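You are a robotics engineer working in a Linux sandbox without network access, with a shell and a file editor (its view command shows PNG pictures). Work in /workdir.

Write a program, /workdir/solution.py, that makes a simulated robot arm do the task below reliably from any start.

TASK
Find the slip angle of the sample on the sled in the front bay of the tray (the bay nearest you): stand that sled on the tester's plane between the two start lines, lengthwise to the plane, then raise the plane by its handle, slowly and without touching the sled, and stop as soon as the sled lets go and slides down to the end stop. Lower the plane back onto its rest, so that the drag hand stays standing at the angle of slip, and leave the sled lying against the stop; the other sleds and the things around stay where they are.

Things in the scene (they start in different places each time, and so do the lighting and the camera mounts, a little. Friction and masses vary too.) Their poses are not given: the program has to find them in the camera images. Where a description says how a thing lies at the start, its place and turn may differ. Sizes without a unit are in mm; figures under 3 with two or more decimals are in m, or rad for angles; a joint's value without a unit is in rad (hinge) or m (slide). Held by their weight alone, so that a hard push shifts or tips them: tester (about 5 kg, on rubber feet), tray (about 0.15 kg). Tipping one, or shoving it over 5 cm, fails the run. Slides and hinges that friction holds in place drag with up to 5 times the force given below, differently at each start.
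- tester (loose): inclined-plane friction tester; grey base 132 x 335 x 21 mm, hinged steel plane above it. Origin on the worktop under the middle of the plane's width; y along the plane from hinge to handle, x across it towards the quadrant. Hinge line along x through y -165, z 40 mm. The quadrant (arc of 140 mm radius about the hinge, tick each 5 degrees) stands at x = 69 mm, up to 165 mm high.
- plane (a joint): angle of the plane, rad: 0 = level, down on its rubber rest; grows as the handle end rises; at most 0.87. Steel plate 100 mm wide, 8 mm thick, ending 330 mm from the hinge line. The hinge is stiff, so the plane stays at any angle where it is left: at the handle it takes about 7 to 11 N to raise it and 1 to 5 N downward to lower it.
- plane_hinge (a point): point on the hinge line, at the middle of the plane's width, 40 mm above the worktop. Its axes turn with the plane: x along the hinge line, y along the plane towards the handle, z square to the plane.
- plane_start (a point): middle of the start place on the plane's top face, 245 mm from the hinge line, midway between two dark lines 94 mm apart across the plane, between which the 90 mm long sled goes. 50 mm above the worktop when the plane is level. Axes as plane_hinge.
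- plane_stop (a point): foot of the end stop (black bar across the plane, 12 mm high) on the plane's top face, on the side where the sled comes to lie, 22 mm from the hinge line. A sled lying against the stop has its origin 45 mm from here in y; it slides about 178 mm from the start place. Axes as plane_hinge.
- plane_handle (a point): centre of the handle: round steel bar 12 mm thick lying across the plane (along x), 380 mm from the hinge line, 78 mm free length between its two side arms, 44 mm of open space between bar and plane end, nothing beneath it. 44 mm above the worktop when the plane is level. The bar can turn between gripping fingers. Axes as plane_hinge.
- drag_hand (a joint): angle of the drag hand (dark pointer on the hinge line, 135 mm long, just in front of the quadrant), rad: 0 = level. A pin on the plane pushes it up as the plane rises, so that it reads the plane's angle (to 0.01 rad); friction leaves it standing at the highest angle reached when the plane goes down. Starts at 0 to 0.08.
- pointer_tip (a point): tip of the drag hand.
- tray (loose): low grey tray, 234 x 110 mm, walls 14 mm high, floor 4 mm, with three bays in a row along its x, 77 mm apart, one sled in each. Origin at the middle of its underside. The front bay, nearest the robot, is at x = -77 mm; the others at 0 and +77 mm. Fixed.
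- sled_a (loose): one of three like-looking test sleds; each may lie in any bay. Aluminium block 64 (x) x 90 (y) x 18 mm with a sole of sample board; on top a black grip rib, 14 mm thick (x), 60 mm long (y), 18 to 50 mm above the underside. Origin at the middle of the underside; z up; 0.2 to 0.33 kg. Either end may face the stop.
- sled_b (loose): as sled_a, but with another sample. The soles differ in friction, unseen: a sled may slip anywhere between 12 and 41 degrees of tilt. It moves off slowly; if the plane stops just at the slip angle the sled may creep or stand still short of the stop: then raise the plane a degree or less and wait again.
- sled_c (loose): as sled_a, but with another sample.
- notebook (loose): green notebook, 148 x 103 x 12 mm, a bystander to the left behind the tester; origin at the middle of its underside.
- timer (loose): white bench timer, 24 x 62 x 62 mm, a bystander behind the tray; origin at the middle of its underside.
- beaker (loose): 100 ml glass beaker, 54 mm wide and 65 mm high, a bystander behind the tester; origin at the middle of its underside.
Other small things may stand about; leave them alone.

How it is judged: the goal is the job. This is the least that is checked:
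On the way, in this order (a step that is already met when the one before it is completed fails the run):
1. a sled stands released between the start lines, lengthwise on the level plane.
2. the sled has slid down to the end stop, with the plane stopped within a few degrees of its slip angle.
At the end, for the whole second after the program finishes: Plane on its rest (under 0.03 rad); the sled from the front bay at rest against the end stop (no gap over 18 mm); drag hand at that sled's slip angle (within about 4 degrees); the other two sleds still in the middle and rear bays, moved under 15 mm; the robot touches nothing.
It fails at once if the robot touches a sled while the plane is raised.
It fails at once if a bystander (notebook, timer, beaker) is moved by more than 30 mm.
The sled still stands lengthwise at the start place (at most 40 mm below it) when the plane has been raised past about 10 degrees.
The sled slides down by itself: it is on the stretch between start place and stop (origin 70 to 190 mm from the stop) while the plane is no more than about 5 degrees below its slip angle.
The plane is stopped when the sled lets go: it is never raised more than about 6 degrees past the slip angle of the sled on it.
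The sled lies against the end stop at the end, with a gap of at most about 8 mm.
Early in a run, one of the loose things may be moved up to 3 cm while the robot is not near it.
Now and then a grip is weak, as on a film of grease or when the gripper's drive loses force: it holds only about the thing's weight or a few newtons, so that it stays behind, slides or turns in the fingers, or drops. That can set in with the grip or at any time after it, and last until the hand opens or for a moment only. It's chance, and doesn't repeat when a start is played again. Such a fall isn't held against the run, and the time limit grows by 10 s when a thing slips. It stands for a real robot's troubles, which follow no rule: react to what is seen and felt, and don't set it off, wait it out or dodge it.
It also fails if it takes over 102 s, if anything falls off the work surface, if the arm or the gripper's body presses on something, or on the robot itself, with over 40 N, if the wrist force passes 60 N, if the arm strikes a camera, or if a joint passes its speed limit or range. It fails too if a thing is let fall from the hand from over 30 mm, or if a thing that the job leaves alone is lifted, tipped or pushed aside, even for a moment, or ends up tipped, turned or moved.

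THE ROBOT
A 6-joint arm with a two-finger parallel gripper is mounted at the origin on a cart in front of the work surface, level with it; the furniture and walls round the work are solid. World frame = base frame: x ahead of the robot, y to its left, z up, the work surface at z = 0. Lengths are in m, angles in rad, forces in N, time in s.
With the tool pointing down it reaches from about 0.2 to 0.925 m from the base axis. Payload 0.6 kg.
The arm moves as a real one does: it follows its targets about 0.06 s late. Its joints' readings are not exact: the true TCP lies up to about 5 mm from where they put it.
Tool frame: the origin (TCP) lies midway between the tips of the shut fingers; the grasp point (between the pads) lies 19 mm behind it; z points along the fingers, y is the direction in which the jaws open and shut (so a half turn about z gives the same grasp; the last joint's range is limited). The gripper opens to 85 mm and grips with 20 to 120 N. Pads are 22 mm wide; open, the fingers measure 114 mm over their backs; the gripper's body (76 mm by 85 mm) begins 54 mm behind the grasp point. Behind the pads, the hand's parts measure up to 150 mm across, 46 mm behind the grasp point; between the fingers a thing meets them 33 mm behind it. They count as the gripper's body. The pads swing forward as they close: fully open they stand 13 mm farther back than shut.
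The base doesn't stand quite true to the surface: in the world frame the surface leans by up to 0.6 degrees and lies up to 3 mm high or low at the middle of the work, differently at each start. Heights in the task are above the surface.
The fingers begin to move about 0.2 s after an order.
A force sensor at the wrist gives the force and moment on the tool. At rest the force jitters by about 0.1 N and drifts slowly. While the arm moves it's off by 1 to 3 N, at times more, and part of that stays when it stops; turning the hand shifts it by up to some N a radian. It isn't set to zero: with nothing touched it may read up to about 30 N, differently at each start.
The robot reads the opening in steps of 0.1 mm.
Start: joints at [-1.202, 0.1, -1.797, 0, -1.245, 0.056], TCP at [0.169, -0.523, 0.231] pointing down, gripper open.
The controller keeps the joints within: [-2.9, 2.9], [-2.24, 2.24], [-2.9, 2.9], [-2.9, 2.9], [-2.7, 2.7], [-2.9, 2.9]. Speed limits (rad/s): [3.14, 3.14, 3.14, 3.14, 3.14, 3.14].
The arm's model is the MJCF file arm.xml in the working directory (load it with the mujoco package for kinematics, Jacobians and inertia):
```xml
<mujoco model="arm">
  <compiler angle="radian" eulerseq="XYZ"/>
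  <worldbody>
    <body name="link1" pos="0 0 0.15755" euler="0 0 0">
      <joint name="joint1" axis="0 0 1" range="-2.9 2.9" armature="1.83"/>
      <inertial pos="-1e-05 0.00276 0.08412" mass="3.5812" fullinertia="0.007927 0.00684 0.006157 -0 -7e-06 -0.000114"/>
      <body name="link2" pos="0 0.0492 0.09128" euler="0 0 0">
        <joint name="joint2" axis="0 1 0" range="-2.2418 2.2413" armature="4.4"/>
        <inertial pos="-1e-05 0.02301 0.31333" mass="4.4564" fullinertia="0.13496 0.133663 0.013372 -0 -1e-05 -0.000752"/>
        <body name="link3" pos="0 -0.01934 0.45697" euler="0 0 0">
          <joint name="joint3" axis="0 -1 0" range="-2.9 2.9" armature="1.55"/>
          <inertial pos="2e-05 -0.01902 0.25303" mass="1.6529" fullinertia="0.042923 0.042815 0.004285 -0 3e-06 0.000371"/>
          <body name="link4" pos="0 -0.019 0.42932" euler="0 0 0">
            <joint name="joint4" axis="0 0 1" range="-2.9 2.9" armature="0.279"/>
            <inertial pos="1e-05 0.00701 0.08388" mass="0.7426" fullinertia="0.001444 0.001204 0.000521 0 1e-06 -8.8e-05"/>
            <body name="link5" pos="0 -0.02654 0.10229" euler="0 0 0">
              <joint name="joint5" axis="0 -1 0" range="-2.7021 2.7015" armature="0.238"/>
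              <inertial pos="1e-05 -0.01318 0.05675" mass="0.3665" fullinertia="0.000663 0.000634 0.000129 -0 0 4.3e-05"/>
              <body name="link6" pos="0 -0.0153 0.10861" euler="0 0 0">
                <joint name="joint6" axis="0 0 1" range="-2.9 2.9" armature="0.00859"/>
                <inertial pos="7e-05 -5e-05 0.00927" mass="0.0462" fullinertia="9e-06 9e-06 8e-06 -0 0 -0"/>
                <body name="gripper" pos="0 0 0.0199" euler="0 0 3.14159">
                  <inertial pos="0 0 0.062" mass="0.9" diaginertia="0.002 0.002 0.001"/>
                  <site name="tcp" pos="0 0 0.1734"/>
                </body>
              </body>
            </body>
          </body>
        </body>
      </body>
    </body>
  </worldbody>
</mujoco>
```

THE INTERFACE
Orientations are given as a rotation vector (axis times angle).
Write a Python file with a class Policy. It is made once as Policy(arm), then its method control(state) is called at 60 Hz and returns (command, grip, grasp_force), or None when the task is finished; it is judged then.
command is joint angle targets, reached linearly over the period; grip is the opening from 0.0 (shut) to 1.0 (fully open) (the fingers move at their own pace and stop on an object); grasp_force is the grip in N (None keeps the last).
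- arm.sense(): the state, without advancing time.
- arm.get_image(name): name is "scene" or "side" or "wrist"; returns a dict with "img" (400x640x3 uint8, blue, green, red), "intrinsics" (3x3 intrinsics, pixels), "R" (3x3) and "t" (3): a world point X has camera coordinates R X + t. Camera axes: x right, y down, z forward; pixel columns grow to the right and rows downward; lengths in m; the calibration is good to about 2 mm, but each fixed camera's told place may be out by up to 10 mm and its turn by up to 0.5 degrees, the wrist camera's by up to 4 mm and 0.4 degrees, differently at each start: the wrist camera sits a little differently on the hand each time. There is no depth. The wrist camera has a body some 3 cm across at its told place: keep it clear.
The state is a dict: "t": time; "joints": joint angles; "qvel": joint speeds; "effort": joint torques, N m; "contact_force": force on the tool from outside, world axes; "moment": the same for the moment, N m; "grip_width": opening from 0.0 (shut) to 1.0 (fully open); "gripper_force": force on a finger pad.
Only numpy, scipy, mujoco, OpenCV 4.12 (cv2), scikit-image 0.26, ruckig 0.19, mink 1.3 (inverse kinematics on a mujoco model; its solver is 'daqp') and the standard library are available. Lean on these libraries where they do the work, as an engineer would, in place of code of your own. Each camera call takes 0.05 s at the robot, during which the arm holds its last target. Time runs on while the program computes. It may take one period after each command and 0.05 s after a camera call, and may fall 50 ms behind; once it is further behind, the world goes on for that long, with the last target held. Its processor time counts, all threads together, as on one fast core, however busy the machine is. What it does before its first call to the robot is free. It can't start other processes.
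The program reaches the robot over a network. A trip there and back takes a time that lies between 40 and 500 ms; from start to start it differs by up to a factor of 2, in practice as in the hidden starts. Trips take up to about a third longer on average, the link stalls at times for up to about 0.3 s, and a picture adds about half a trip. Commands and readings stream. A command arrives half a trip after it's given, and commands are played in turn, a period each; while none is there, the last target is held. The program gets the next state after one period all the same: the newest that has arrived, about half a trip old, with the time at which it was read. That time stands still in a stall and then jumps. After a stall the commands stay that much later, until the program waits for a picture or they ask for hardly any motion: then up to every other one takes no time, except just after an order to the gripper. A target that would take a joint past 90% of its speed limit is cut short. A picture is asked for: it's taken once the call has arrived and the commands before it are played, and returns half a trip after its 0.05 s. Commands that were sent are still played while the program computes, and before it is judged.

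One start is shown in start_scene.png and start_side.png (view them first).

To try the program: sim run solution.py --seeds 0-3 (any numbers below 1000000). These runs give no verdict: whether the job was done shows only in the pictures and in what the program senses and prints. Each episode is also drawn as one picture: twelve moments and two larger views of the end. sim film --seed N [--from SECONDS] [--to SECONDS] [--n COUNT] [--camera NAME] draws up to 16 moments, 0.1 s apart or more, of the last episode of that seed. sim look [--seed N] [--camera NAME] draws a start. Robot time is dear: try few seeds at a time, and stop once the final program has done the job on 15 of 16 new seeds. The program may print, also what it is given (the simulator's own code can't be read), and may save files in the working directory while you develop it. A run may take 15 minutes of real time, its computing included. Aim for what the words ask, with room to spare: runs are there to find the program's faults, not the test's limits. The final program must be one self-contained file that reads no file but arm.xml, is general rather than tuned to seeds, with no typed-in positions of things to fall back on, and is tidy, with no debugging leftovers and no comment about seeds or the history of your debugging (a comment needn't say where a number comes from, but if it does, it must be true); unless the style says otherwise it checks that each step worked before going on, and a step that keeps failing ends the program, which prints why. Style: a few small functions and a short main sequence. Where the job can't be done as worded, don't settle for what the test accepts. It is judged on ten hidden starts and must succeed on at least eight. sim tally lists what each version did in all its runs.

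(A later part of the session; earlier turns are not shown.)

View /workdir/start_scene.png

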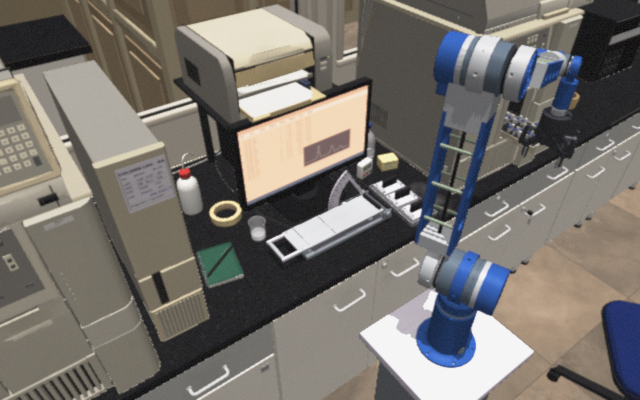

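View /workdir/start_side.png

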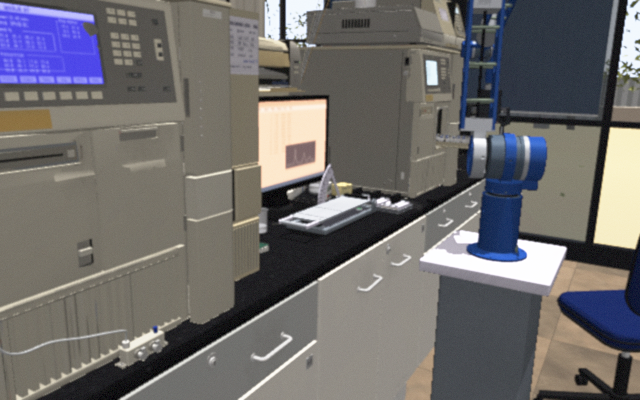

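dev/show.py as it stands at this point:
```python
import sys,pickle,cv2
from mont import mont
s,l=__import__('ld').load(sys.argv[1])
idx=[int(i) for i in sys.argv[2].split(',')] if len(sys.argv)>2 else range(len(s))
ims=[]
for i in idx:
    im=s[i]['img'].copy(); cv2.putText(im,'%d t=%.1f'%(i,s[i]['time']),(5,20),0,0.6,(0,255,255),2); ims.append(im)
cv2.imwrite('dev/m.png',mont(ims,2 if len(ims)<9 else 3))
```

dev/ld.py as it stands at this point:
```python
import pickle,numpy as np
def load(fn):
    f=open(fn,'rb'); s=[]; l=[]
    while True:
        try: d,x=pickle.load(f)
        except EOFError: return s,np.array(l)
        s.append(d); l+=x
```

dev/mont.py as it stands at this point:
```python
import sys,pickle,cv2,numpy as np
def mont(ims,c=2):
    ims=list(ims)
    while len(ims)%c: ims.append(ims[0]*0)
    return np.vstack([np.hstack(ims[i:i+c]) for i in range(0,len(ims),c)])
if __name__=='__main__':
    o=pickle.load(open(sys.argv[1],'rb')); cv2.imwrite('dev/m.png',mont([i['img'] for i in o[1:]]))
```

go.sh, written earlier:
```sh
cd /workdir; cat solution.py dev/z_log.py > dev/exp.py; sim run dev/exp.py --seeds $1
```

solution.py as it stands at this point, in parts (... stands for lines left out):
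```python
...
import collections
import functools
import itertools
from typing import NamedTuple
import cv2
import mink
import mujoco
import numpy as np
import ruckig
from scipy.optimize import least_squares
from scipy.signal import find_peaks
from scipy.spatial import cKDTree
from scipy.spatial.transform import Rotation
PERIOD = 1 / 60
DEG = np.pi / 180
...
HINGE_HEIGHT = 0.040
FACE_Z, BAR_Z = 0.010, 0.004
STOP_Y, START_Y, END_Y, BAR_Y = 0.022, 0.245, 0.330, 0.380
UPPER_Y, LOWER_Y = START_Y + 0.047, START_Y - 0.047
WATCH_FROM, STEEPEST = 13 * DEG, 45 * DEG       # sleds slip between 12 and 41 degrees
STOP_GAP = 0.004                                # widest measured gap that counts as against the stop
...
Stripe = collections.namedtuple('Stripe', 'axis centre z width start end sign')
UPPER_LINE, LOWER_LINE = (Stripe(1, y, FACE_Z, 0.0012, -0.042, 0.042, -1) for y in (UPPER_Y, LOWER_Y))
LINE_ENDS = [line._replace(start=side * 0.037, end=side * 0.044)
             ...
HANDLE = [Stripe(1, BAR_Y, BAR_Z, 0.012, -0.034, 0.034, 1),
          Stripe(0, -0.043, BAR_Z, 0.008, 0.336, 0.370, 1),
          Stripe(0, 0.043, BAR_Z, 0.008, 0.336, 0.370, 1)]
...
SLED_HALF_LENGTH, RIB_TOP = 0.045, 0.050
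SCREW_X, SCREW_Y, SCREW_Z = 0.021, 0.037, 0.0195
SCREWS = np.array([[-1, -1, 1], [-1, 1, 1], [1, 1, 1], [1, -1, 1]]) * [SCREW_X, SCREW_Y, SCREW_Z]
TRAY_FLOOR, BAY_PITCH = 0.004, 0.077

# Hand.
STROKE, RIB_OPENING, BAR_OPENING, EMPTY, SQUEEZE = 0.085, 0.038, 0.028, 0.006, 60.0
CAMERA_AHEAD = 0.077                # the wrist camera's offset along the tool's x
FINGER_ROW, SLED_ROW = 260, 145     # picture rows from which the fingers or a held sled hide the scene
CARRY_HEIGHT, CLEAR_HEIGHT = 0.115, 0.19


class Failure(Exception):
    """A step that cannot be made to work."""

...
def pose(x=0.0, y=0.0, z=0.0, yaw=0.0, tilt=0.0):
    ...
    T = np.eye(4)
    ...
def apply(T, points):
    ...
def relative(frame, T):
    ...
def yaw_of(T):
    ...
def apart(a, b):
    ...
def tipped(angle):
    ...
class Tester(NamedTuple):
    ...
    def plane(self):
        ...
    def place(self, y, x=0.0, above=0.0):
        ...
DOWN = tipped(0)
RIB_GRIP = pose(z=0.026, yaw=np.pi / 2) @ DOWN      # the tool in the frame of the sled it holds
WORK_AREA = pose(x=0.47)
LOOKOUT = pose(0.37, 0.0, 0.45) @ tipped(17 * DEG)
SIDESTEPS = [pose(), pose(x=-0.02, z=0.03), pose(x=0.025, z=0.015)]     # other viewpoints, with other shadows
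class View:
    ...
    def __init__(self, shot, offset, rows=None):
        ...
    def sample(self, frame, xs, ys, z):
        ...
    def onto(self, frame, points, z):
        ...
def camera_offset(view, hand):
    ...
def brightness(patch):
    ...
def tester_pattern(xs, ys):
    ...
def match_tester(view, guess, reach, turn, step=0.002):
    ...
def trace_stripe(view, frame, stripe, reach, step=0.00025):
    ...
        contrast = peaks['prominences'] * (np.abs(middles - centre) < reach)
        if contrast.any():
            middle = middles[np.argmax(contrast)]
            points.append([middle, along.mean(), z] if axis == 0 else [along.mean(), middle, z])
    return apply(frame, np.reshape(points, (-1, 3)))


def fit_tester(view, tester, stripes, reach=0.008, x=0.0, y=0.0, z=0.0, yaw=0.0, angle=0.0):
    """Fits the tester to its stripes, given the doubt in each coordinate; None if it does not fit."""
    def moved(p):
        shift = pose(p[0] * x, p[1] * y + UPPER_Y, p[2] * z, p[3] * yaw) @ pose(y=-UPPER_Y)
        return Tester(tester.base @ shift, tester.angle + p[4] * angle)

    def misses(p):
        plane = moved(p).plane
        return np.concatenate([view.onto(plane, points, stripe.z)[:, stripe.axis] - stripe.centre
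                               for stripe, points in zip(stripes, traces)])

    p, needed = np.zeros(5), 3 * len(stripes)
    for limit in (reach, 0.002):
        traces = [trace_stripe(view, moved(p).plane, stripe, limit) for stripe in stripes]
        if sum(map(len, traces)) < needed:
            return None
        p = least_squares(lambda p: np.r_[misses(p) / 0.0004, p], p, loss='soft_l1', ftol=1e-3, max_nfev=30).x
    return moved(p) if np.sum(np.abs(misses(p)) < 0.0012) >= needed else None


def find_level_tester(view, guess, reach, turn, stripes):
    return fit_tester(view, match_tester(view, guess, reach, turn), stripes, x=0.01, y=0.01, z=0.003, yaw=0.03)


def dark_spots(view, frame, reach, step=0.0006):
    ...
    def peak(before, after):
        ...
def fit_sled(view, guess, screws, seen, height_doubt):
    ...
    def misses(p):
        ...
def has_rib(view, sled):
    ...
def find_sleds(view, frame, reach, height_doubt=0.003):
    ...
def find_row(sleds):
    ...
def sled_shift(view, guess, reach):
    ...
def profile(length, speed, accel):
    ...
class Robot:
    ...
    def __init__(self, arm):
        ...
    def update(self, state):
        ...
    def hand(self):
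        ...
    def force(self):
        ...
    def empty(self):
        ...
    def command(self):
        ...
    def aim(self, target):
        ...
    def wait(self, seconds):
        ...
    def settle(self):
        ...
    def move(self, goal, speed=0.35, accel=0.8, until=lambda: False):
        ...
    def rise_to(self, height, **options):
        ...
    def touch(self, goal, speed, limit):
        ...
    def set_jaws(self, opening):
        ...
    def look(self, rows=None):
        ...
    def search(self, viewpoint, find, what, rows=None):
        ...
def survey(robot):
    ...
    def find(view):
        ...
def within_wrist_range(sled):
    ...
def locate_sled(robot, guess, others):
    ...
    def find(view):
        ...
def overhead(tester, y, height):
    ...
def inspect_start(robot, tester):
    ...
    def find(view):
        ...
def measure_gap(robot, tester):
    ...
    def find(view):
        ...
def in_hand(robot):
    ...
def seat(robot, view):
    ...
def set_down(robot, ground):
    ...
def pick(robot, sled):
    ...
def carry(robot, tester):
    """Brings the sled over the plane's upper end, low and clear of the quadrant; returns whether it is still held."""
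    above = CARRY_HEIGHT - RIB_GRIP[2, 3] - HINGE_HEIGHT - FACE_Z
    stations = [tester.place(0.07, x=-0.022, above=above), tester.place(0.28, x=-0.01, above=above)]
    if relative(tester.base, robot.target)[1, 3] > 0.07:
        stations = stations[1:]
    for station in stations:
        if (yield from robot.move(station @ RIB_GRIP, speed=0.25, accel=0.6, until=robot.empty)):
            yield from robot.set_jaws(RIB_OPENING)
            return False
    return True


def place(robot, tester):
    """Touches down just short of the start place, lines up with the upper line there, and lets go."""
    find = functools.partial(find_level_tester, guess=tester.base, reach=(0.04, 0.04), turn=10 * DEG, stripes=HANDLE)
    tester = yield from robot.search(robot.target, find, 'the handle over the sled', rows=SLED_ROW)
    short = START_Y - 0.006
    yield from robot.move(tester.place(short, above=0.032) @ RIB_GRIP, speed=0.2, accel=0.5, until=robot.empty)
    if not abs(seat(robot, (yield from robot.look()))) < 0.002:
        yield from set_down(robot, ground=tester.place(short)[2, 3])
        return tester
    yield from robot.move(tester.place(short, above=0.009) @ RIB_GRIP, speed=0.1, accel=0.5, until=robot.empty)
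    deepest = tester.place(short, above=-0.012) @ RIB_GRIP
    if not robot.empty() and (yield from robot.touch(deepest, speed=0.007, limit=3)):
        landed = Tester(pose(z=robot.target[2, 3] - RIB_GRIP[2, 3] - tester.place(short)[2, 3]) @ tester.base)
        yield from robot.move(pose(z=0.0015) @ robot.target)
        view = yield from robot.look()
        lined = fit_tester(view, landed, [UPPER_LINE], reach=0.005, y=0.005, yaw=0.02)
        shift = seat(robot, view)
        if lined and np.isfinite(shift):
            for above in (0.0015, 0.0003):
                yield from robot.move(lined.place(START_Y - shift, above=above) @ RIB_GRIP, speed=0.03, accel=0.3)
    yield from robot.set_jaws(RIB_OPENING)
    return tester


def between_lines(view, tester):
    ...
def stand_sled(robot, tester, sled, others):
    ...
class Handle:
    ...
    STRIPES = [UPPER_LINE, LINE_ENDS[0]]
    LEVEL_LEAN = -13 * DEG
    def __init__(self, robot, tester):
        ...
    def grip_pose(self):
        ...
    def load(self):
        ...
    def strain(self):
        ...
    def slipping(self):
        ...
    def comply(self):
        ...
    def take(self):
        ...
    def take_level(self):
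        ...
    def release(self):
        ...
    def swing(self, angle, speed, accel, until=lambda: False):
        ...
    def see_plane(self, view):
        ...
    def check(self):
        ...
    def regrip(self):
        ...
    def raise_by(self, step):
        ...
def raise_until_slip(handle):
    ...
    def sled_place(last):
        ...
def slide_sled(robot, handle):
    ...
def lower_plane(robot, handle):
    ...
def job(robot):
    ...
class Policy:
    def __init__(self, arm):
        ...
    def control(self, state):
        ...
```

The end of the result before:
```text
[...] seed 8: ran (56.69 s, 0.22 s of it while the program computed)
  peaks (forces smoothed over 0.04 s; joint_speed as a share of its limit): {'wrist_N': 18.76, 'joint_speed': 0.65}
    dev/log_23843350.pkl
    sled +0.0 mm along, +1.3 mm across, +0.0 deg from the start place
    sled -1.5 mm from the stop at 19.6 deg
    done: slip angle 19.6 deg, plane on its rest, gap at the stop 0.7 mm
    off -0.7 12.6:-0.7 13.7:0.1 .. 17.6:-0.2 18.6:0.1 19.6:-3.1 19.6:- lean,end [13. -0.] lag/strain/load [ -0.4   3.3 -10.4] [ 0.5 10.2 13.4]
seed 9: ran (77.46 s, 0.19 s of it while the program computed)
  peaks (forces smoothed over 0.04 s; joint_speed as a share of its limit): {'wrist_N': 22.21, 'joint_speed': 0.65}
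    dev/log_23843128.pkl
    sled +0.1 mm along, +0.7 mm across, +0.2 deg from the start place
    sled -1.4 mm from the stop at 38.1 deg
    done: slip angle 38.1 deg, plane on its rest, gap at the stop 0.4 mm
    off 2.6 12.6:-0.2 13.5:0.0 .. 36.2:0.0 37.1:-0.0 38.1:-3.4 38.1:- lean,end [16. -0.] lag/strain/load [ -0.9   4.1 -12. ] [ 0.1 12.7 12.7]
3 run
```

```bash
cd /workdir; awk 'length>120{print FILENAME":"FNR}' solution.py; sim run solution.py --seeds 200-207 | grep -v -e printed
```

```text
seed 200: ran (15.46 s, 0.19 s of it while the program computed)
  peaks (forces smoothed over 0.04 s; joint_speed as a share of its limit): {'wrist_N': 3.9, 'joint_speed': 0.65}
    stopped: cannot see the handle over the sled
seed 201: ran (75.6 s, 0.21 s of it while the program computed)
  peaks (forces smoothed over 0.04 s; joint_speed as a share of its limit): {'wrist_N': 27.7, 'joint_speed': 0.66}
    sled +0.1 mm along, +1.0 mm across, -0.1 deg from the start place
    sled -1.0 mm from the stop at 38.3 deg
    done: slip angle 38.3 deg, plane on its rest, gap at the stop 1.2 mm
seed 202: ran (74.72 s, 0.23 s of it while the program computed)
  peaks (forces smoothed over 0.04 s; joint_speed as a share of its limit): {'wrist_N': 26.41, 'joint_speed': 0.69}
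    sled +0.5 mm along, +1.6 mm across, +0.2 deg from the start place
    sled -1.9 mm from the stop at 37.1 deg
    done: slip angle 37.1 deg, plane on its rest, gap at the stop 0.2 mm
seed 203: ran (58.38 s, 0.23 s of it while the program computed)
  peaks (forces smoothed over 0.04 s; joint_speed as a share of its limit): {'wrist_N': 18.09, 'joint_speed': 0.67}
    sled -0.0 mm along, +0.5 mm across, -0.0 deg from the start place
    sled -1.8 mm from the stop at 20.6 deg
    done: slip angle 20.6 deg, plane on its rest, gap at the stop -0.2 mm
seed 204: ran (59.74 s, 0.23 s of it while the program computed)
  peaks (forces smoothed over 0.04 s; joint_speed as a share of its limit): {'wrist_N': 19.6, 'joint_speed': 0.65}
    sled -0.1 mm along, +0.3 mm across, +0.1 deg from the start place
    sled -0.7 mm from the stop at 21.5 deg
    done: slip angle 21.5 deg, plane on its rest, gap at the stop 0.8 mm
seed 205: ran (69.63 s, 0.18 s of it while the program computed)
  peaks (forces smoothed over 0.04 s; joint_speed as a share of its limit): {'wrist_N': 26.65, 'joint_speed': 0.64}
    sled +0.1 mm along, +0.2 mm across, -0.1 deg from the start place
    sled -0.5 mm from the stop at 28.3 deg
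    done: slip angle 28.3 deg, plane on its rest, gap at the stop 0.3 mm
seed 206: ran (56.47 s, 0.16 s of it while the program computed)
  peaks (forces smoothed over 0.04 s; joint_speed as a share of its limit): {'wrist_N': 14.29, 'joint_speed': 0.65}
    sled +0.4 mm along, +0.3 mm across, +0.2 deg from the start place
    sled -0.4 mm from the stop at 21.4 deg
    done: slip angle 21.4 deg, plane on its rest, gap at the stop 0.2 mm
seed 207: ran (77.88 s, 0.15 s of it while the program computed)
  peaks (forces smoothed over 0.04 s; joint_speed as a share of its limit): {'wrist_N': 18.78, 'joint_speed': 0.64}
    sled +0.3 mm along, +0.6 mm across, -0.1 deg from the start place
    sled -0.9 mm from the stop at 37.4 deg
    done: slip angle 37.4 deg, plane on its rest, gap at the stop 0.3 mm
seed 200 drawn, picture: /workdir/pics/film_60_200.png
seed 201 drawn, picture: /workdir/pics/film_60_201.png
seed 202 drawn, picture: /workdir/pics/film_60_202.png
seed 203 drawn, picture: /workdir/pics/film_60_203.png
seed 204 drawn, picture: /workdir/pics/film_60_204.png
seed 205 drawn, picture: /workdir/pics/film_60_205.png
seed 206 drawn, picture: /workdir/pics/film_60_206.png
seed 207 drawn, picture: /workdir/pics/film_60_207.png
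8 run
```

```bash
cd /workdir; sh dev/go.sh 200 | grep -v -e drawn -e printed | tee dev/o.txt; f=$(grep -o 'dev/log_[0-9]*.pkl' dev/o.txt); python dev/show.py $f 1,2,5,6,7,8; echo $f > dev/last
```

View /workdir/dev/m.png

```text
seed 200: ran (15.65 s, 0.19 s of it while the program computed)
  peaks (forces smoothed over 0.04 s; joint_speed as a share of its limit): {'wrist_N': 3.9, 'joint_speed': 0.65}
    dev/log_24222337.pkl
    stopped: cannot see the handle over the sled
    off -0.2 .. lean,end [0 0] lag/strain/load 0 0
1 run
```

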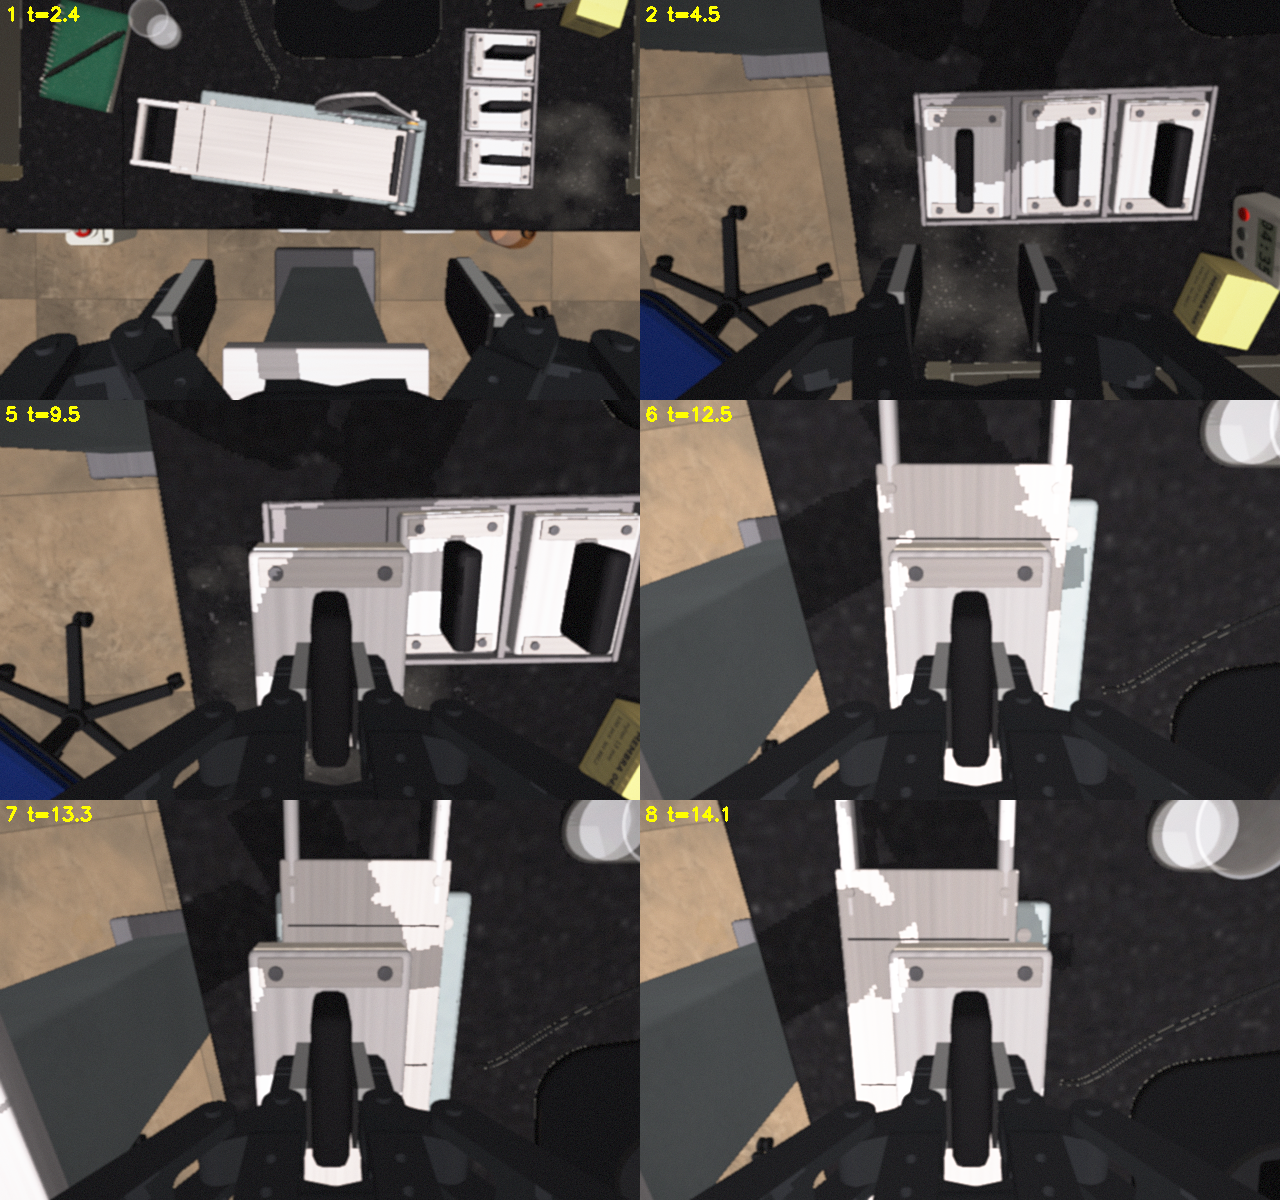

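```bash
cd /workdir; cat > dev/t13.py <<'E'
import sys,glob
sys.path.insert(0,'.')
from solution import *
from ld import load
f=lambda T: None if T is None else np.r_[T[:3,3]*1000,yaw_of(T)/DEG].round(1)
s,l=load(open('dev/last').read().strip())
T=find_level_tester(View(s[1],s[1]['off']),WORK_AREA @ pose(y=-0.1, z=HINGE_HEIGHT), (0.14, 0.2), 40 * DEG,HANDLE + [UPPER_LINE, LOWER_LINE])
for i in (6,7,8):
    v=View(s[i],s[i]['off'],SLED_ROW); c=match_tester(v,T.base,(0.04,0.04),10*DEG)
    print(f(relative(T.base@pose(y=START_Y),c.base@pose(y=START_Y))),[len(trace_stripe(v,c.base,st,0.008)) for st in HANDLE+[UPPER_LINE]])
E
python dev/t13.py
```

```text
[-2.9 25.9  0.   2. ] [0, 4, 4, 6]
[-3.  27.9  0.   2. ] [0, 4, 4, 6]
[-6. 28.  0. -0.] [0, 4, 4, 6]
```

```bash
cd /workdir; python - <<'E'
s=open('solution.py').read()
def rep(a,b):
    global s
    assert a in s,a
    s=s.replace(a,b)
rep('''def fit_tester(view, tester, stripes, reach=0.008, x=0.0, y=0.0, z=0.0, yaw=0.0, angle=0.0):
    """Fits the tester to its stripes, given the doubt in each coordinate; None if it does not fit."""''',
'''def fit_tester(view, tester, stripes, reach=0.008, points_each=3, x=0.0, y=0.0, z=0.0, yaw=0.0, angle=0.0):
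    """Fits the tester to its stripes, given the doubt in each coordinate; None if too few points fit."""''')
rep("np.zeros(5), 3 * len(stripes)","np.zeros(5), points_each * len(stripes)")
rep("""    return fit_tester(view, match_tester(view, guess, reach, turn), stripes, x=0.01, y=0.01, z=0.003, yaw=0.03)
""",'''    """The level tester near `guess`; some of its stripes may be hidden or outside the picture."""
    match = match_tester(view, guess, reach, turn)
    return fit_tester(view, match, stripes, points_each=2, x=0.01, y=0.01, z=0.003, yaw=0.03)
''')
rep("reach=(0.04, 0.04), turn=10 * DEG, stripes=HANDLE)","reach=(0.04, 0.04), turn=10 * DEG,\n                             stripes=HANDLE + [UPPER_LINE])")
rep("tester.place(0.28, x=-0.01,","tester.place(0.286, x=-0.01,")
open('solution.py','w').write(s)
E
cat > dev/t14.py <<'E'
import sys,glob
sys.path.insert(0,'.')
from solution import *
from ld import load
f=lambda T: None if T is None else np.r_[T[:2,3]*1000,yaw_of(T)/DEG].round(1).tolist()
rng=np.random.default_rng(0); ST=HANDLE+[UPPER_LINE]
for fn in sorted(glob.glob('dev/log_2[34]*.pkl')):
    s,l=load(fn)
    T=find_level_tester(View(s[1],s[1]['off']),WORK_AREA @ pose(y=-0.1, z=HINGE_HEIGHT), (0.14, 0.2), 40 * DEG,HANDLE + [UPPER_LINE, LOWER_LINE])
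    d=next(d for d in s if abs(d['target'][2,3]-0.115)<0.015 and relative(T.base,d['target'])[1,3]>0.27)
    ref=find_level_tester(View(d,d['off'],SLED_ROW),T.base,(0.04,0.04),10*DEG,ST); out=[]
    for top,rows in [(0,75),(0,100),(15,145),(30,145),(45,145)]:
        v=View(d,d['off'],rows); v.image[:top]=np.nan
        r=find_level_tester(v,ref.base@pose(*rng.uniform(-.025,.025,2)),(0.04,0.04),10*DEG,ST)
        out.append(r and f(relative(ref.place(START_Y),r.place(START_Y))))
    print(f(relative(T.place(START_Y),ref.place(START_Y))),out)
E
python dev/t14.py
```

```text
[17.0, -13.4, 0.0] [None, [-0.3, 0.0, -0.1], [-0.3, 0.0, -0.1], [-0.1, 0.0, -0.1], [0.2, -0.2, 0.1]]
[23.3, -15.3, 0.0] [None, [-0.1, -0.0, -0.0], [-0.1, -0.0, -0.1], [-0.0, -0.0, -0.0], [0.2, -1.9, 0.1]]
[-16.0, -21.5, -0.1] [None, [-0.0, 0.0, -0.0], [-0.0, -0.0, -0.0], [0.1, -0.0, 0.1], [-0.0, 0.0, -0.0]]
[8.6, 27.3, -1.1] [[2.6, -1.8, 1.4], [2.7, -2.2, 1.4], [5.4, 1.3, 3.1], None, None]
[7.5, 27.4, -1.7] [[3.5, -2.9, 1.9], [3.4, -2.1, 1.9], None, None, None]
[17.2, 8.0, 0.2] [[-0.0, -1.0, -0.0], [0.4, -0.6, 0.2], [0.1, 0.5, 0.0], [0.1, 0.8, 0.1], None]
[15.6, 4.0, 0.1] [None, [-0.7, -0.6, -0.3], [0.0, -1.4, 0.0], [0.4, -1.3, 0.2], [0.1, 0.3, 0.0]]
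[-7.2, 28.1, -0.1] [[0.1, -0.6, 0.0], [0.1, -1.3, 0.1], [-0.1, -0.0, -0.1], [-0.1, -0.0, -0.1], None]
```

```bash
cd /workdir; sed -i 's/tester.place(0.286, x/tester.place(0.283, x/' solution.py; cat >> dev/t13.py <<'E'
    r=find_level_tester(v,T.base,(0.04,0.04),10*DEG,HANDLE+[UPPER_LINE]); print(f(relative(T.base@pose(y=START_Y),r.base@pose(y=START_Y))))
    for st in HANDLE+[UPPER_LINE]: print('   ',(apply(np.linalg.inv(r.base),trace_stripe(v,r.base,st,0.002))[:,st.axis]*1000).round(1))
E
python dev/t13.py
```

```text
[-2.9 25.9  0.   2. ] [0, 4, 4, 6]
[-7.2 28.1 -2.1 -0.1]
    []
    [-43. -43. -43. -43.]
    [43. 43. 43. 43.]
    [292.1 292.  292.  292.  292.  292. ]
[-3.  27.9  0.   2. ] [0, 4, 4, 6]
[-7.2 28.1 -1.6 -0.1]
    []
    [-43. -43. -43. -43.]
    [43. 43. 43. 43.]
    [292.  292.1 292.  292.  291.9 292. ]
[-6. 28.  0. -0.] [0, 4, 4, 6]
[-7.3 28.1 -1.8 -0.1]
    []
    [-43.  -43.  -42.9 -43.1]
    [43. 43. 43. 43. 43.]
    [292.  292.  292.  292.  292.  291.9]
```

```bash
cd /workdir; cat > dev/t15.py <<'E'
import sys,glob
sys.path.insert(0,'.')
from solution import *
from ld import load
f=lambda T: None if T is None else np.r_[T[:3,3]*1000,yaw_of(T)/DEG].round(1)
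for fn in ('dev/log_23687422.pkl','dev/log_23843105.pkl'):
  s,l=load(fn)
  T=find_level_tester(View(s[1],s[1]['off']),WORK_AREA @ pose(y=-0.1, z=HINGE_HEIGHT), (0.14, 0.2), 40 * DEG,HANDLE + [UPPER_LINE, LOWER_LINE])
  for rows in (145,138):
    v=View(s[6],s[6]['off'],rows); c=match_tester(v,T.base,(0.04,0.04),10*DEG);print(rows,f(relative(T.base@pose(y=START_Y),c.base@pose(y=START_Y))))
    r=find_level_tester(v,T.base,(0.04,0.04),10*DEG,HANDLE+[UPPER_LINE]); print(f(relative(T.base@pose(y=START_Y),r.base@pose(y=START_Y))))
    for st in HANDLE+[UPPER_LINE]: print('   ',(apply(np.linalg.inv(r.base),trace_stripe(v,r.base,st,0.004))[:,st.axis]*1000).round(1))
cv2.imwrite('dev/m.png',cv2.resize(s[6]['img'][:200,180:500],None,fx=3,fy=3))
E
python dev/t15.py
```

View /workdir/dev/m.png

```text
145 [ 6.8 23.8  0.  -2. ]
[ 8.6 27.3 -0.8 -1.1]
    []
    [-42.8 -42.9 -43.  -43.2]
    [43.2 43.1 43.  42.9]
    [292.3 292.7 291.7]
138 [ 6.8 23.8  0.  -2. ]
[ 8.9 23.7 -0.6 -0.9]
    []
    [-42.9 -42.9 -43.  -43.2]
    [43.1 43.  42.8 42.9 42.7]
    []
145 [ 6.9 25.8  0.  -2. ]
[ 7.5 27.4 -0.8 -1.7]
    []
    [-42.7 -42.9 -43.1 -43.3]
    [43.4 43.1 43.  42.8]
    [292.2 292.7 291.9]
138 [ 6.9 25.8  0.  -2. ]
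[ 9.6 25.7 -0.7 -0.5]
    []
    [-42.9 -43.  -43.  -43.1]
    [43.1 43.  42.9 42.9]
    []
```

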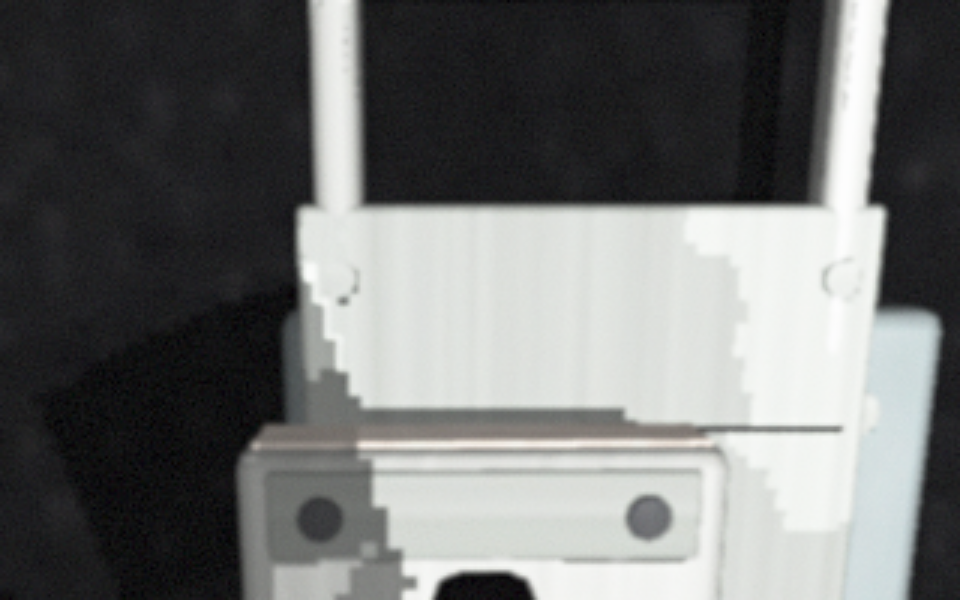

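```bash
cd /workdir; python - <<'E'
s=open('solution.py').read()
def rep(a,b):
    global s
    assert a in s,a
    s=s.replace(a,b)
rep("FINGER_ROW, SLED_ROW = 260, 145","FINGER_ROW, SLED_ROW = 260, 138")
rep("""    if not abs(seat(robot, (yield from robot.look()))) < 0.002:
""","""    view = yield from robot.look()
    tester = fit_tester(view, tester, [UPPER_LINE], y=0.005, yaw=0.03) or tester
    if not abs(seat(robot, view)) < 0.002:
""")
open('solution.py','w').write(s)
E
python dev/t14.py; awk 'length>120{print FILENAME":"FNR}' solution.py; sim run solution.py --seeds 200,300-306 | grep -v -e printed -e drawn
```

```text
[17.0, -13.4, 0.0] [None, [-0.3, 0.0, -0.1], [-0.3, 0.0, -0.1], [-0.1, 0.0, -0.1], [0.2, -0.2, 0.1]]
[23.3, -15.3, 0.0] [None, [-0.1, -0.0, -0.0], [-0.1, -0.0, -0.1], [-0.0, -0.0, -0.0], [0.2, -1.9, 0.1]]
[-16.0, -21.5, -0.1] [None, [-0.0, 0.0, -0.0], [-0.0, -0.0, -0.0], [0.1, -0.0, 0.1], [-0.0, 0.0, -0.0]]
[8.9, 23.7, -0.9] [[3.2, 0.1, 1.8], [1.2, 1.1, 0.7], [5.1, 4.9, 3.0], None, None]
[9.6, 25.7, -0.5] [[0.7, -0.9, 0.4], [0.7, -0.1, 0.4], [-2.6, 1.8, -1.5], None, None]
[17.2, 8.0, 0.2] [[-0.0, -1.0, -0.0], [0.4, -0.6, 0.2], [0.1, 0.5, 0.0], [0.1, 0.8, 0.1], None]
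[15.6, 4.0, 0.1] [None, [-0.7, -0.6, -0.3], [0.0, -1.4, 0.0], [0.4, -1.3, 0.2], [0.1, 0.3, 0.0]]
[-6.0, 25.9, 0.6] [[-0.7, 1.4, -0.4], [-0.7, 0.7, -0.4], [-1.2, 2.2, -0.7], [-1.3, 2.2, -0.7], None]
seed 200: ran (64.66 s, 0.2 s of it while the program computed)
  peaks (forces smoothed over 0.04 s; joint_speed as a share of its limit): {'wrist_N': 16.34, 'joint_speed': 0.65}
    sled -0.2 mm along, +0.4 mm across, +0.4 deg from the start place
    sled -0.6 mm from the stop at 28.3 deg
    done: slip angle 28.3 deg, plane on its rest, gap at the stop 0.6 mm
seed 300: ran (77.91 s, 0.27 s of it while the program computed)
  peaks (forces smoothed over 0.04 s; joint_speed as a share of its limit): {'wrist_N': 17.19, 'joint_speed': 0.68}
    sled +0.4 mm along, +1.2 mm across, -0.2 deg from the start place
    sled -1.2 mm from the stop at 37.3 deg
    done: slip angle 37.3 deg, plane on its rest, gap at the stop 0.7 mm
seed 301: ran (67.12 s, 0.23 s of it while the program computed)
  peaks (forces smoothed over 0.04 s; joint_speed as a share of its limit): {'wrist_N': 20.82, 'joint_speed': 0.65}
    sled +0.2 mm along, +0.4 mm across, -0.1 deg from the start place
    sled -1.5 mm from the stop at 28.4 deg
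    done: slip angle 28.4 deg, plane on its rest, gap at the stop 0.7 mm
seed 302: ran (58.07 s, 0.26 s of it while the program computed)
  peaks (forces smoothed over 0.04 s; joint_speed as a share of its limit): {'wrist_N': 16.06, 'joint_speed': 0.67}
    sled -0.1 mm along, +0.4 mm across, -0.1 deg from the start place
    sled -1.7 mm from the stop at 20.6 deg
    done: slip angle 20.6 deg, plane on its rest, gap at the stop 0.6 mm
seed 303: ran (58.07 s, 0.2 s of it while the program computed)
  peaks (forces smoothed over 0.04 s; joint_speed as a share of its limit): {'wrist_N': 17.75, 'joint_speed': 0.66}
    sled +0.6 mm along, +0.9 mm across, -0.1 deg from the start place
    sled -1.0 mm from the stop at 20.4 deg
    done: slip angle 20.4 deg, plane on its rest, gap at the stop 0.5 mm
seed 304: ran (60.35 s, 0.19 s of it while the program computed)
  peaks (forces smoothed over 0.04 s; joint_speed as a share of its limit): {'wrist_N': 19.54, 'joint_speed': 0.61}
    sled +0.3 mm along, +0.5 mm across, +0.1 deg from the start place
    sled -0.5 mm from the stop at 20.4 deg
    done: slip angle 20.4 deg, plane on its rest, gap at the stop 0.6 mm
seed 305: ran (66.18 s, 0.26 s of it while the program computed)
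  peaks (forces smoothed over 0.04 s; joint_speed as a share of its limit): {'wrist_N': 20.84, 'joint_speed': 0.67}
    sled +0.3 mm along, +0.7 mm across, +0.3 deg from the start place
    sled -0.5 mm from the stop at 29.6 deg
    done: slip angle 29.6 deg, plane on its rest, gap at the stop 1.0 mm
seed 306: ran (74.93 s, 0.2 s of it while the program computed)
  peaks (forces smoothed over 0.04 s; joint_speed as a share of its limit): {'wrist_N': 19.18, 'joint_speed': 0.63}
    sled +0.5 mm along, +0.7 mm across, -0.1 deg from the start place
    sled -0.9 mm from the stop at 36.4 deg
    done: slip angle 36.4 deg, plane on its rest, gap at the stop 0.9 mm
8 run
```

```bash
cd /workdir; sim run solution.py --seeds 307-315 | grep -v -e printed
```

```text
seed 307: ran (66.07 s, 0.19 s of it while the program computed)
  peaks (forces smoothed over 0.04 s; joint_speed as a share of its limit): {'wrist_N': 17.96, 'joint_speed': 0.7}
    sled +0.5 mm along, +1.5 mm across, +0.5 deg from the start place
    sled 0.3 mm from the stop at 29.5 deg
    done: slip angle 29.5 deg, plane on its rest, gap at the stop 1.0 mm
seed 308: ran (69.16 s, 0.2 s of it while the program computed)
  peaks (forces smoothed over 0.04 s; joint_speed as a share of its limit): {'wrist_N': 17.48, 'joint_speed': 0.67}
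    sled +0.5 mm along, -0.1 mm across, +0.0 deg from the start place
    sled -0.4 mm from the stop at 29.2 deg
    done: slip angle 29.2 deg, plane on its rest, gap at the stop 0.5 mm
seed 309: ran (76.34 s, 0.23 s of it while the program computed)
  peaks (forces smoothed over 0.04 s; joint_speed as a share of its limit): {'wrist_N': 16.87, 'joint_speed': 0.65}
    sled +0.3 mm along, +0.4 mm across, -0.0 deg from the start place
    sled -0.8 mm from the stop at 38.5 deg
    done: slip angle 38.5 deg, plane on its rest, gap at the stop 1.0 mm
seed 310: ran (59.53 s, 0.2 s of it while the program computed)
  peaks (forces smoothed over 0.04 s; joint_speed as a share of its limit): {'wrist_N': 17.42, 'joint_speed': 0.67}
    sled +0.5 mm along, +1.0 mm across, +0.0 deg from the start place
    sled -1.3 mm from the stop at 19.4 deg
    done: slip angle 19.4 deg, plane on its rest, gap at the stop -0.3 mm
seed 311: ran (68.98 s, 0.23 s of it while the program computed)
  peaks (forces smoothed over 0.04 s; joint_speed as a share of its limit): {'wrist_N': 26.3, 'joint_speed': 0.63}
    sled +0.7 mm along, +0.7 mm across, -0.0 deg from the start place
    sled -1.7 mm from the stop at 28.2 deg
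    done: slip angle 28.2 deg, plane on its rest, gap at the stop -0.1 mm
seed 312: ran (60.62 s, 0.17 s of it while the program computed)
  peaks (forces smoothed over 0.04 s; joint_speed as a share of its limit): {'wrist_N': 20.26, 'joint_speed': 0.68}
    sled +0.3 mm along, -0.5 mm across, +0.1 deg from the start place
    sled -1.4 mm from the stop at 20.3 deg
    done: slip angle 20.3 deg, plane on its rest, gap at the stop -0.3 mm
seed 313: ran (74.92 s, 0.19 s of it while the program computed)
  peaks (forces smoothed over 0.04 s; joint_speed as a share of its limit): {'wrist_N': 19.46, 'joint_speed': 0.67}
    sled -0.2 mm along, +0.4 mm across, +0.2 deg from the start place
    sled -0.5 mm from the stop at 38.1 deg
    done: slip angle 38.1 deg, plane on its rest, gap at the stop 0.1 mm
seed 314: ran (70.97 s, 0.24 s of it while the program computed)
  peaks (forces smoothed over 0.04 s; joint_speed as a share of its limit): {'wrist_N': 20.36, 'joint_speed': 0.66}
    sled -0.1 mm along, +0.1 mm across, +0.0 deg from the start place
    sled -0.6 mm from the stop at 36.3 deg
    done: slip angle 36.3 deg, plane on its rest, gap at the stop 0.6 mm
seed 315: ran (85.65 s, 0.15 s of it while the program computed)
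  peaks (forces smoothed over 0.04 s; joint_speed as a share of its limit): {'wrist_N': 23.78, 'joint_speed': 0.65}
    the sled slipped on lifting
    sled -0.3 mm along, +0.8 mm across, -0.2 deg from the start place
    sled -1.4 mm from the stop at 37.2 deg
    done: slip angle 37.2 deg, plane on its rest, gap at the stop 0.6 mm
seed 307 drawn, picture: /workdir/pics/film_78_307.png
seed 308 drawn, picture: /workdir/pics/film_78_308.png
seed 309 drawn, picture: /workdir/pics/film_78_309.png
seed 310 drawn, picture: /workdir/pics/film_78_310.png
seed 311 drawn, picture: /workdir/pics/film_78_311.png
seed 312 drawn, picture: /workdir/pics/film_78_312.png
seed 313 drawn, picture: /workdir/pics/film_78_313.png
seed 314 drawn, picture: /workdir/pics/film_78_314.png
seed 315 drawn, picture: /workdir/pics/film_78_315.png
9 run
```

```bash
cd /workdir; cat > dev/t16.py <<'E'
import glob,cv2,numpy as np
from mont import mont
ims=[]
for k in range(300,316):
    im=cv2.imread(sorted(glob.glob(f'pics/film_*_{k}.png'))[-1])
    a=cv2.resize(im[675:900,0:600],None,fx=0.8,fy=0.8,interpolation=cv2.INTER_AREA)
    b=cv2.resize(im[450+75:450+175,900+90:900+230],(252,180),interpolation=cv2.INTER_CUBIC)
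    c=cv2.resize(im[855:955,840:1030],(342,180),interpolation=cv2.INTER_CUBIC)
    x=np.hstack([a,b,c]); cv2.putText(x,str(k),(5,170),0,0.7,(0,255,255),2); ims.append(x)
cv2.imwrite('dev/m.png',mont(ims,2))
E
python dev/t16.py; sim tally | tail -30; python -m pyflakes solution.py 2>/dev/null; grep -n -i -e seed -e debug -e 'open(' solution.py
```

View /workdir/dev/m.png

```text
versions 1-4: 6 runs
version 5, dev/exp.py: 3 runs, on seeds 1-3; peak wrist force 17 N, highest fall 3 mm, largest shift of a thing to be left alone 0 mm
version 6, dev/exp.py: 6 runs, on seeds 4-9; peak wrist force 29 N, highest fall 3 mm, largest shift of a thing to be left alone 0 mm
version 7, dev/probe.py: 12 runs, on seeds 8-19; peak wrist force 5 N, highest fall 0 mm, largest shift of a thing to be left alone 0 mm
version 8, dev/exp.py: 2 runs, on seeds 8-9; peak wrist force 22 N, highest fall 2 mm, largest shift of a thing to be left alone 0 mm
version 9, dev/exp.py: 8 runs, on seeds 20-27; peak wrist force 32 N, highest fall 2 mm, largest shift of a thing to be left alone 0 mm
version 10, dev/f1.py: 1 runs, on seeds 25; peak wrist force 25 N, highest fall 3 mm, largest shift of a thing to be left alone 0 mm
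version 11, dev/f2.py: 1 runs, on seeds 1; peak wrist force 24 N, highest fall 21 mm, largest shift of a thing to be left alone 0 mm
version 12, solution.py: 8 runs, on seeds 100-107; peak wrist force 39 N, highest fall 5 mm, largest shift of a thing to be left alone 0 mm
version 13, dev/exp.py: 2 runs, on seeds 105,107; peak wrist force 24 N, highest fall 0 mm, largest shift of a thing to be left alone 0 mm
version 14, dev/exp.py: 4 runs, on seeds 8-9,105,200; peak wrist force 22 N, highest fall 2 mm, largest shift of a thing to be left alone 0 mm
version 15, solution.py: 8 runs, on seeds 200-207; peak wrist force 28 N, highest fall 2 mm, largest shift of a thing to be left alone 0 mm
version 16, solution.py as it stands: 17 runs, on seeds 200,300-315; peak wrist force 26 N, highest fall 3 mm, largest shift of a thing to be left alone 0 mm
```

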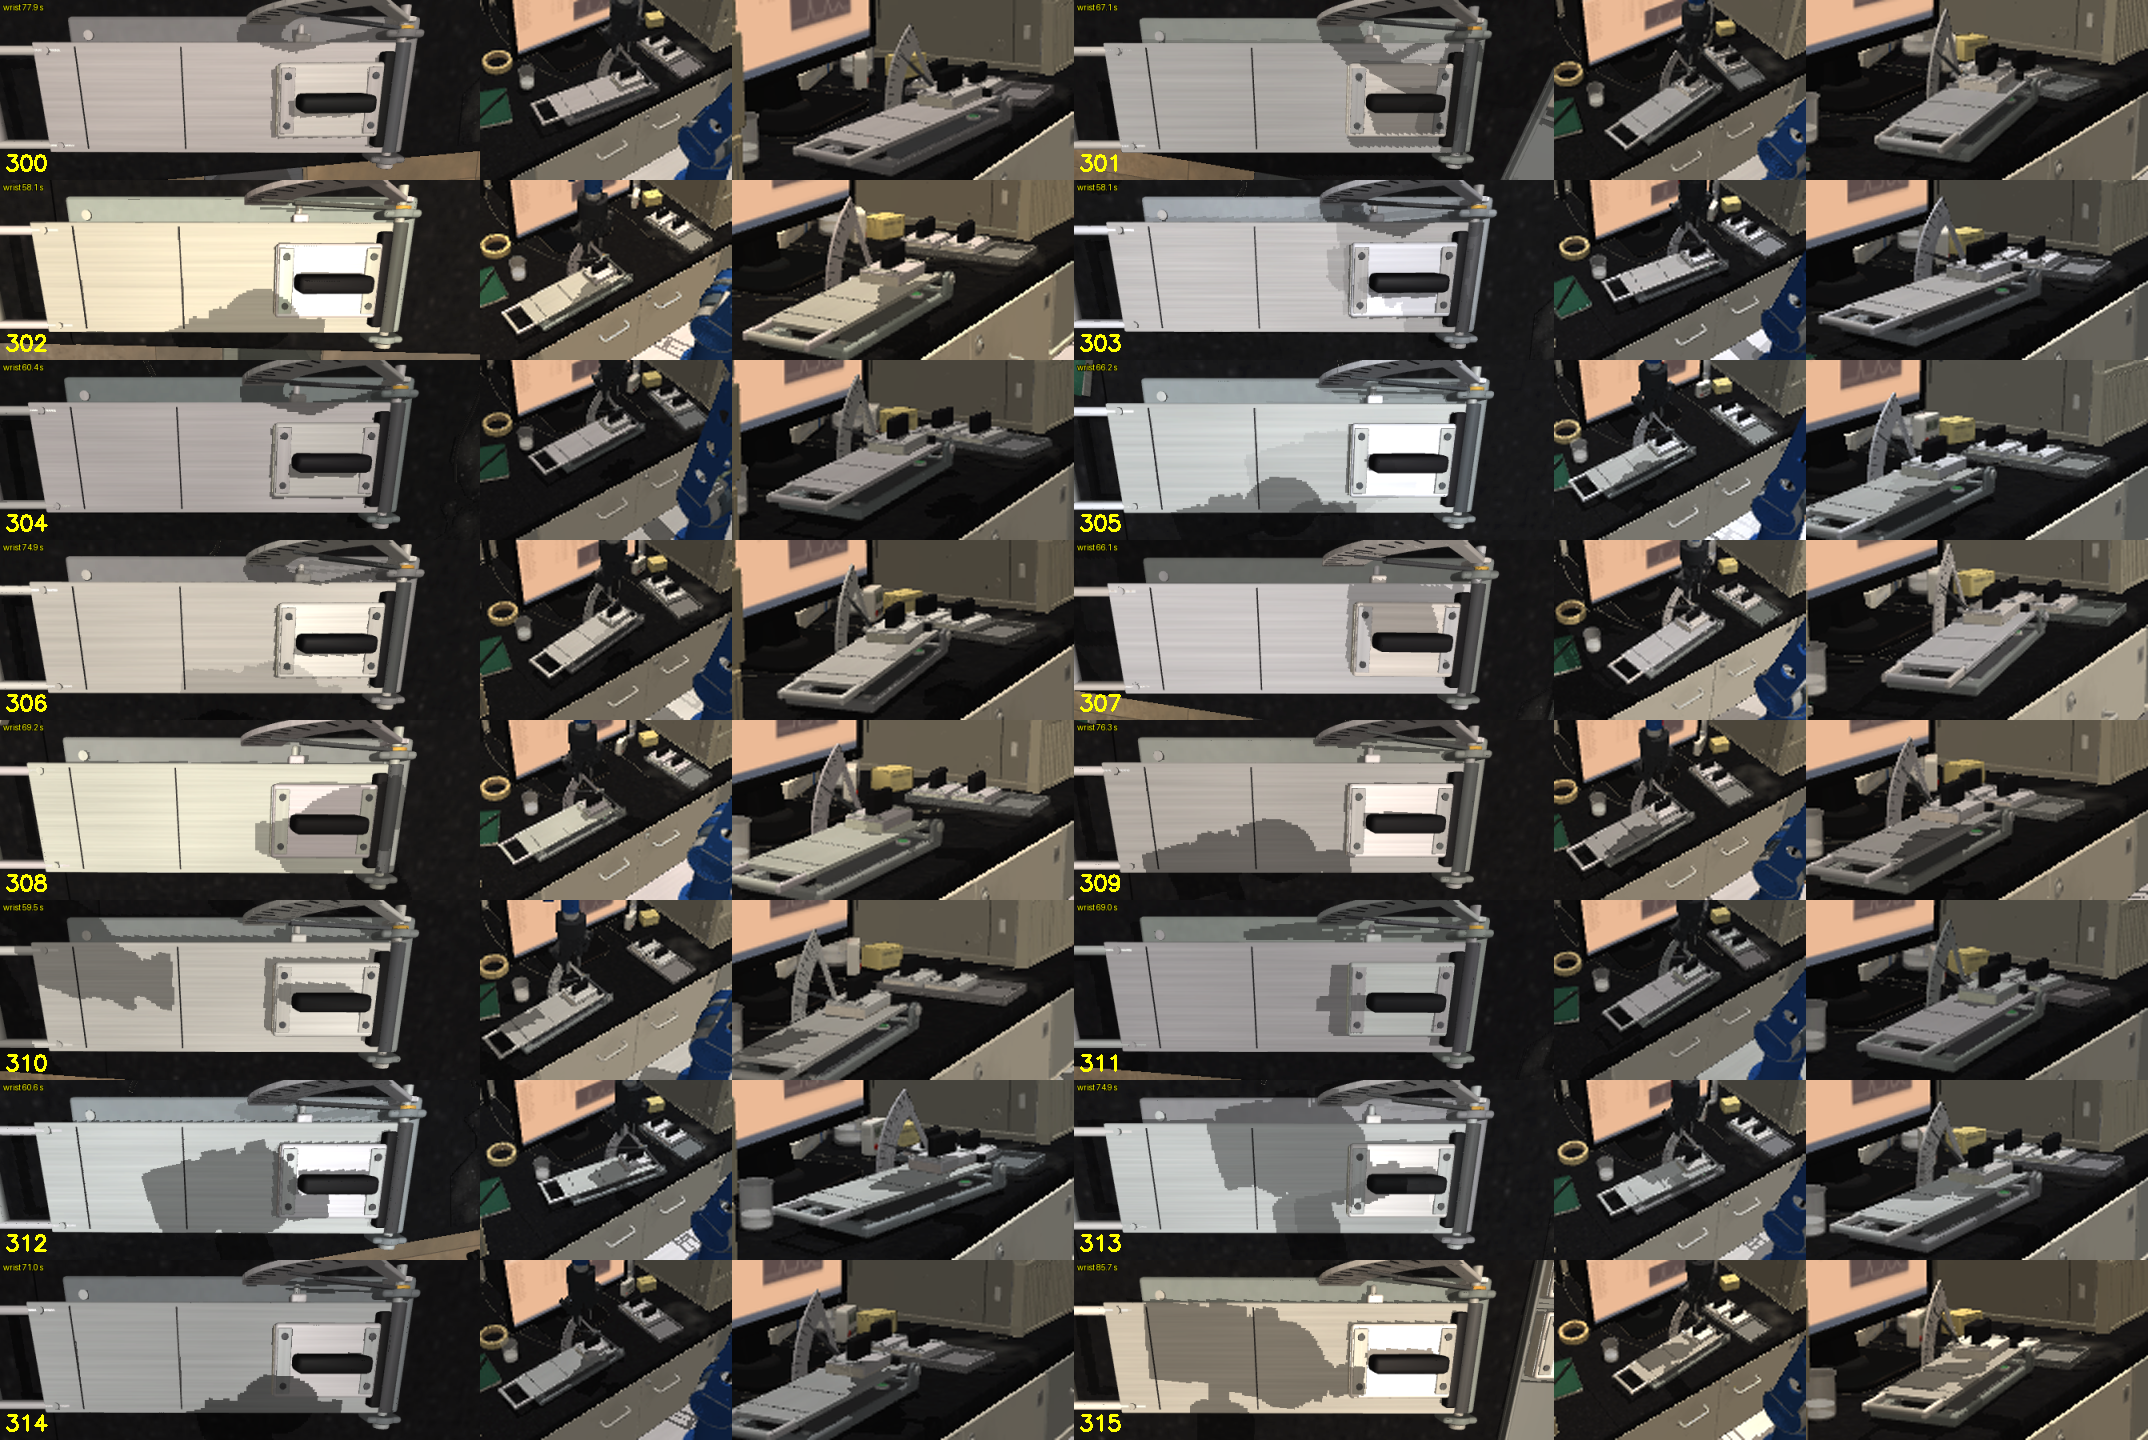

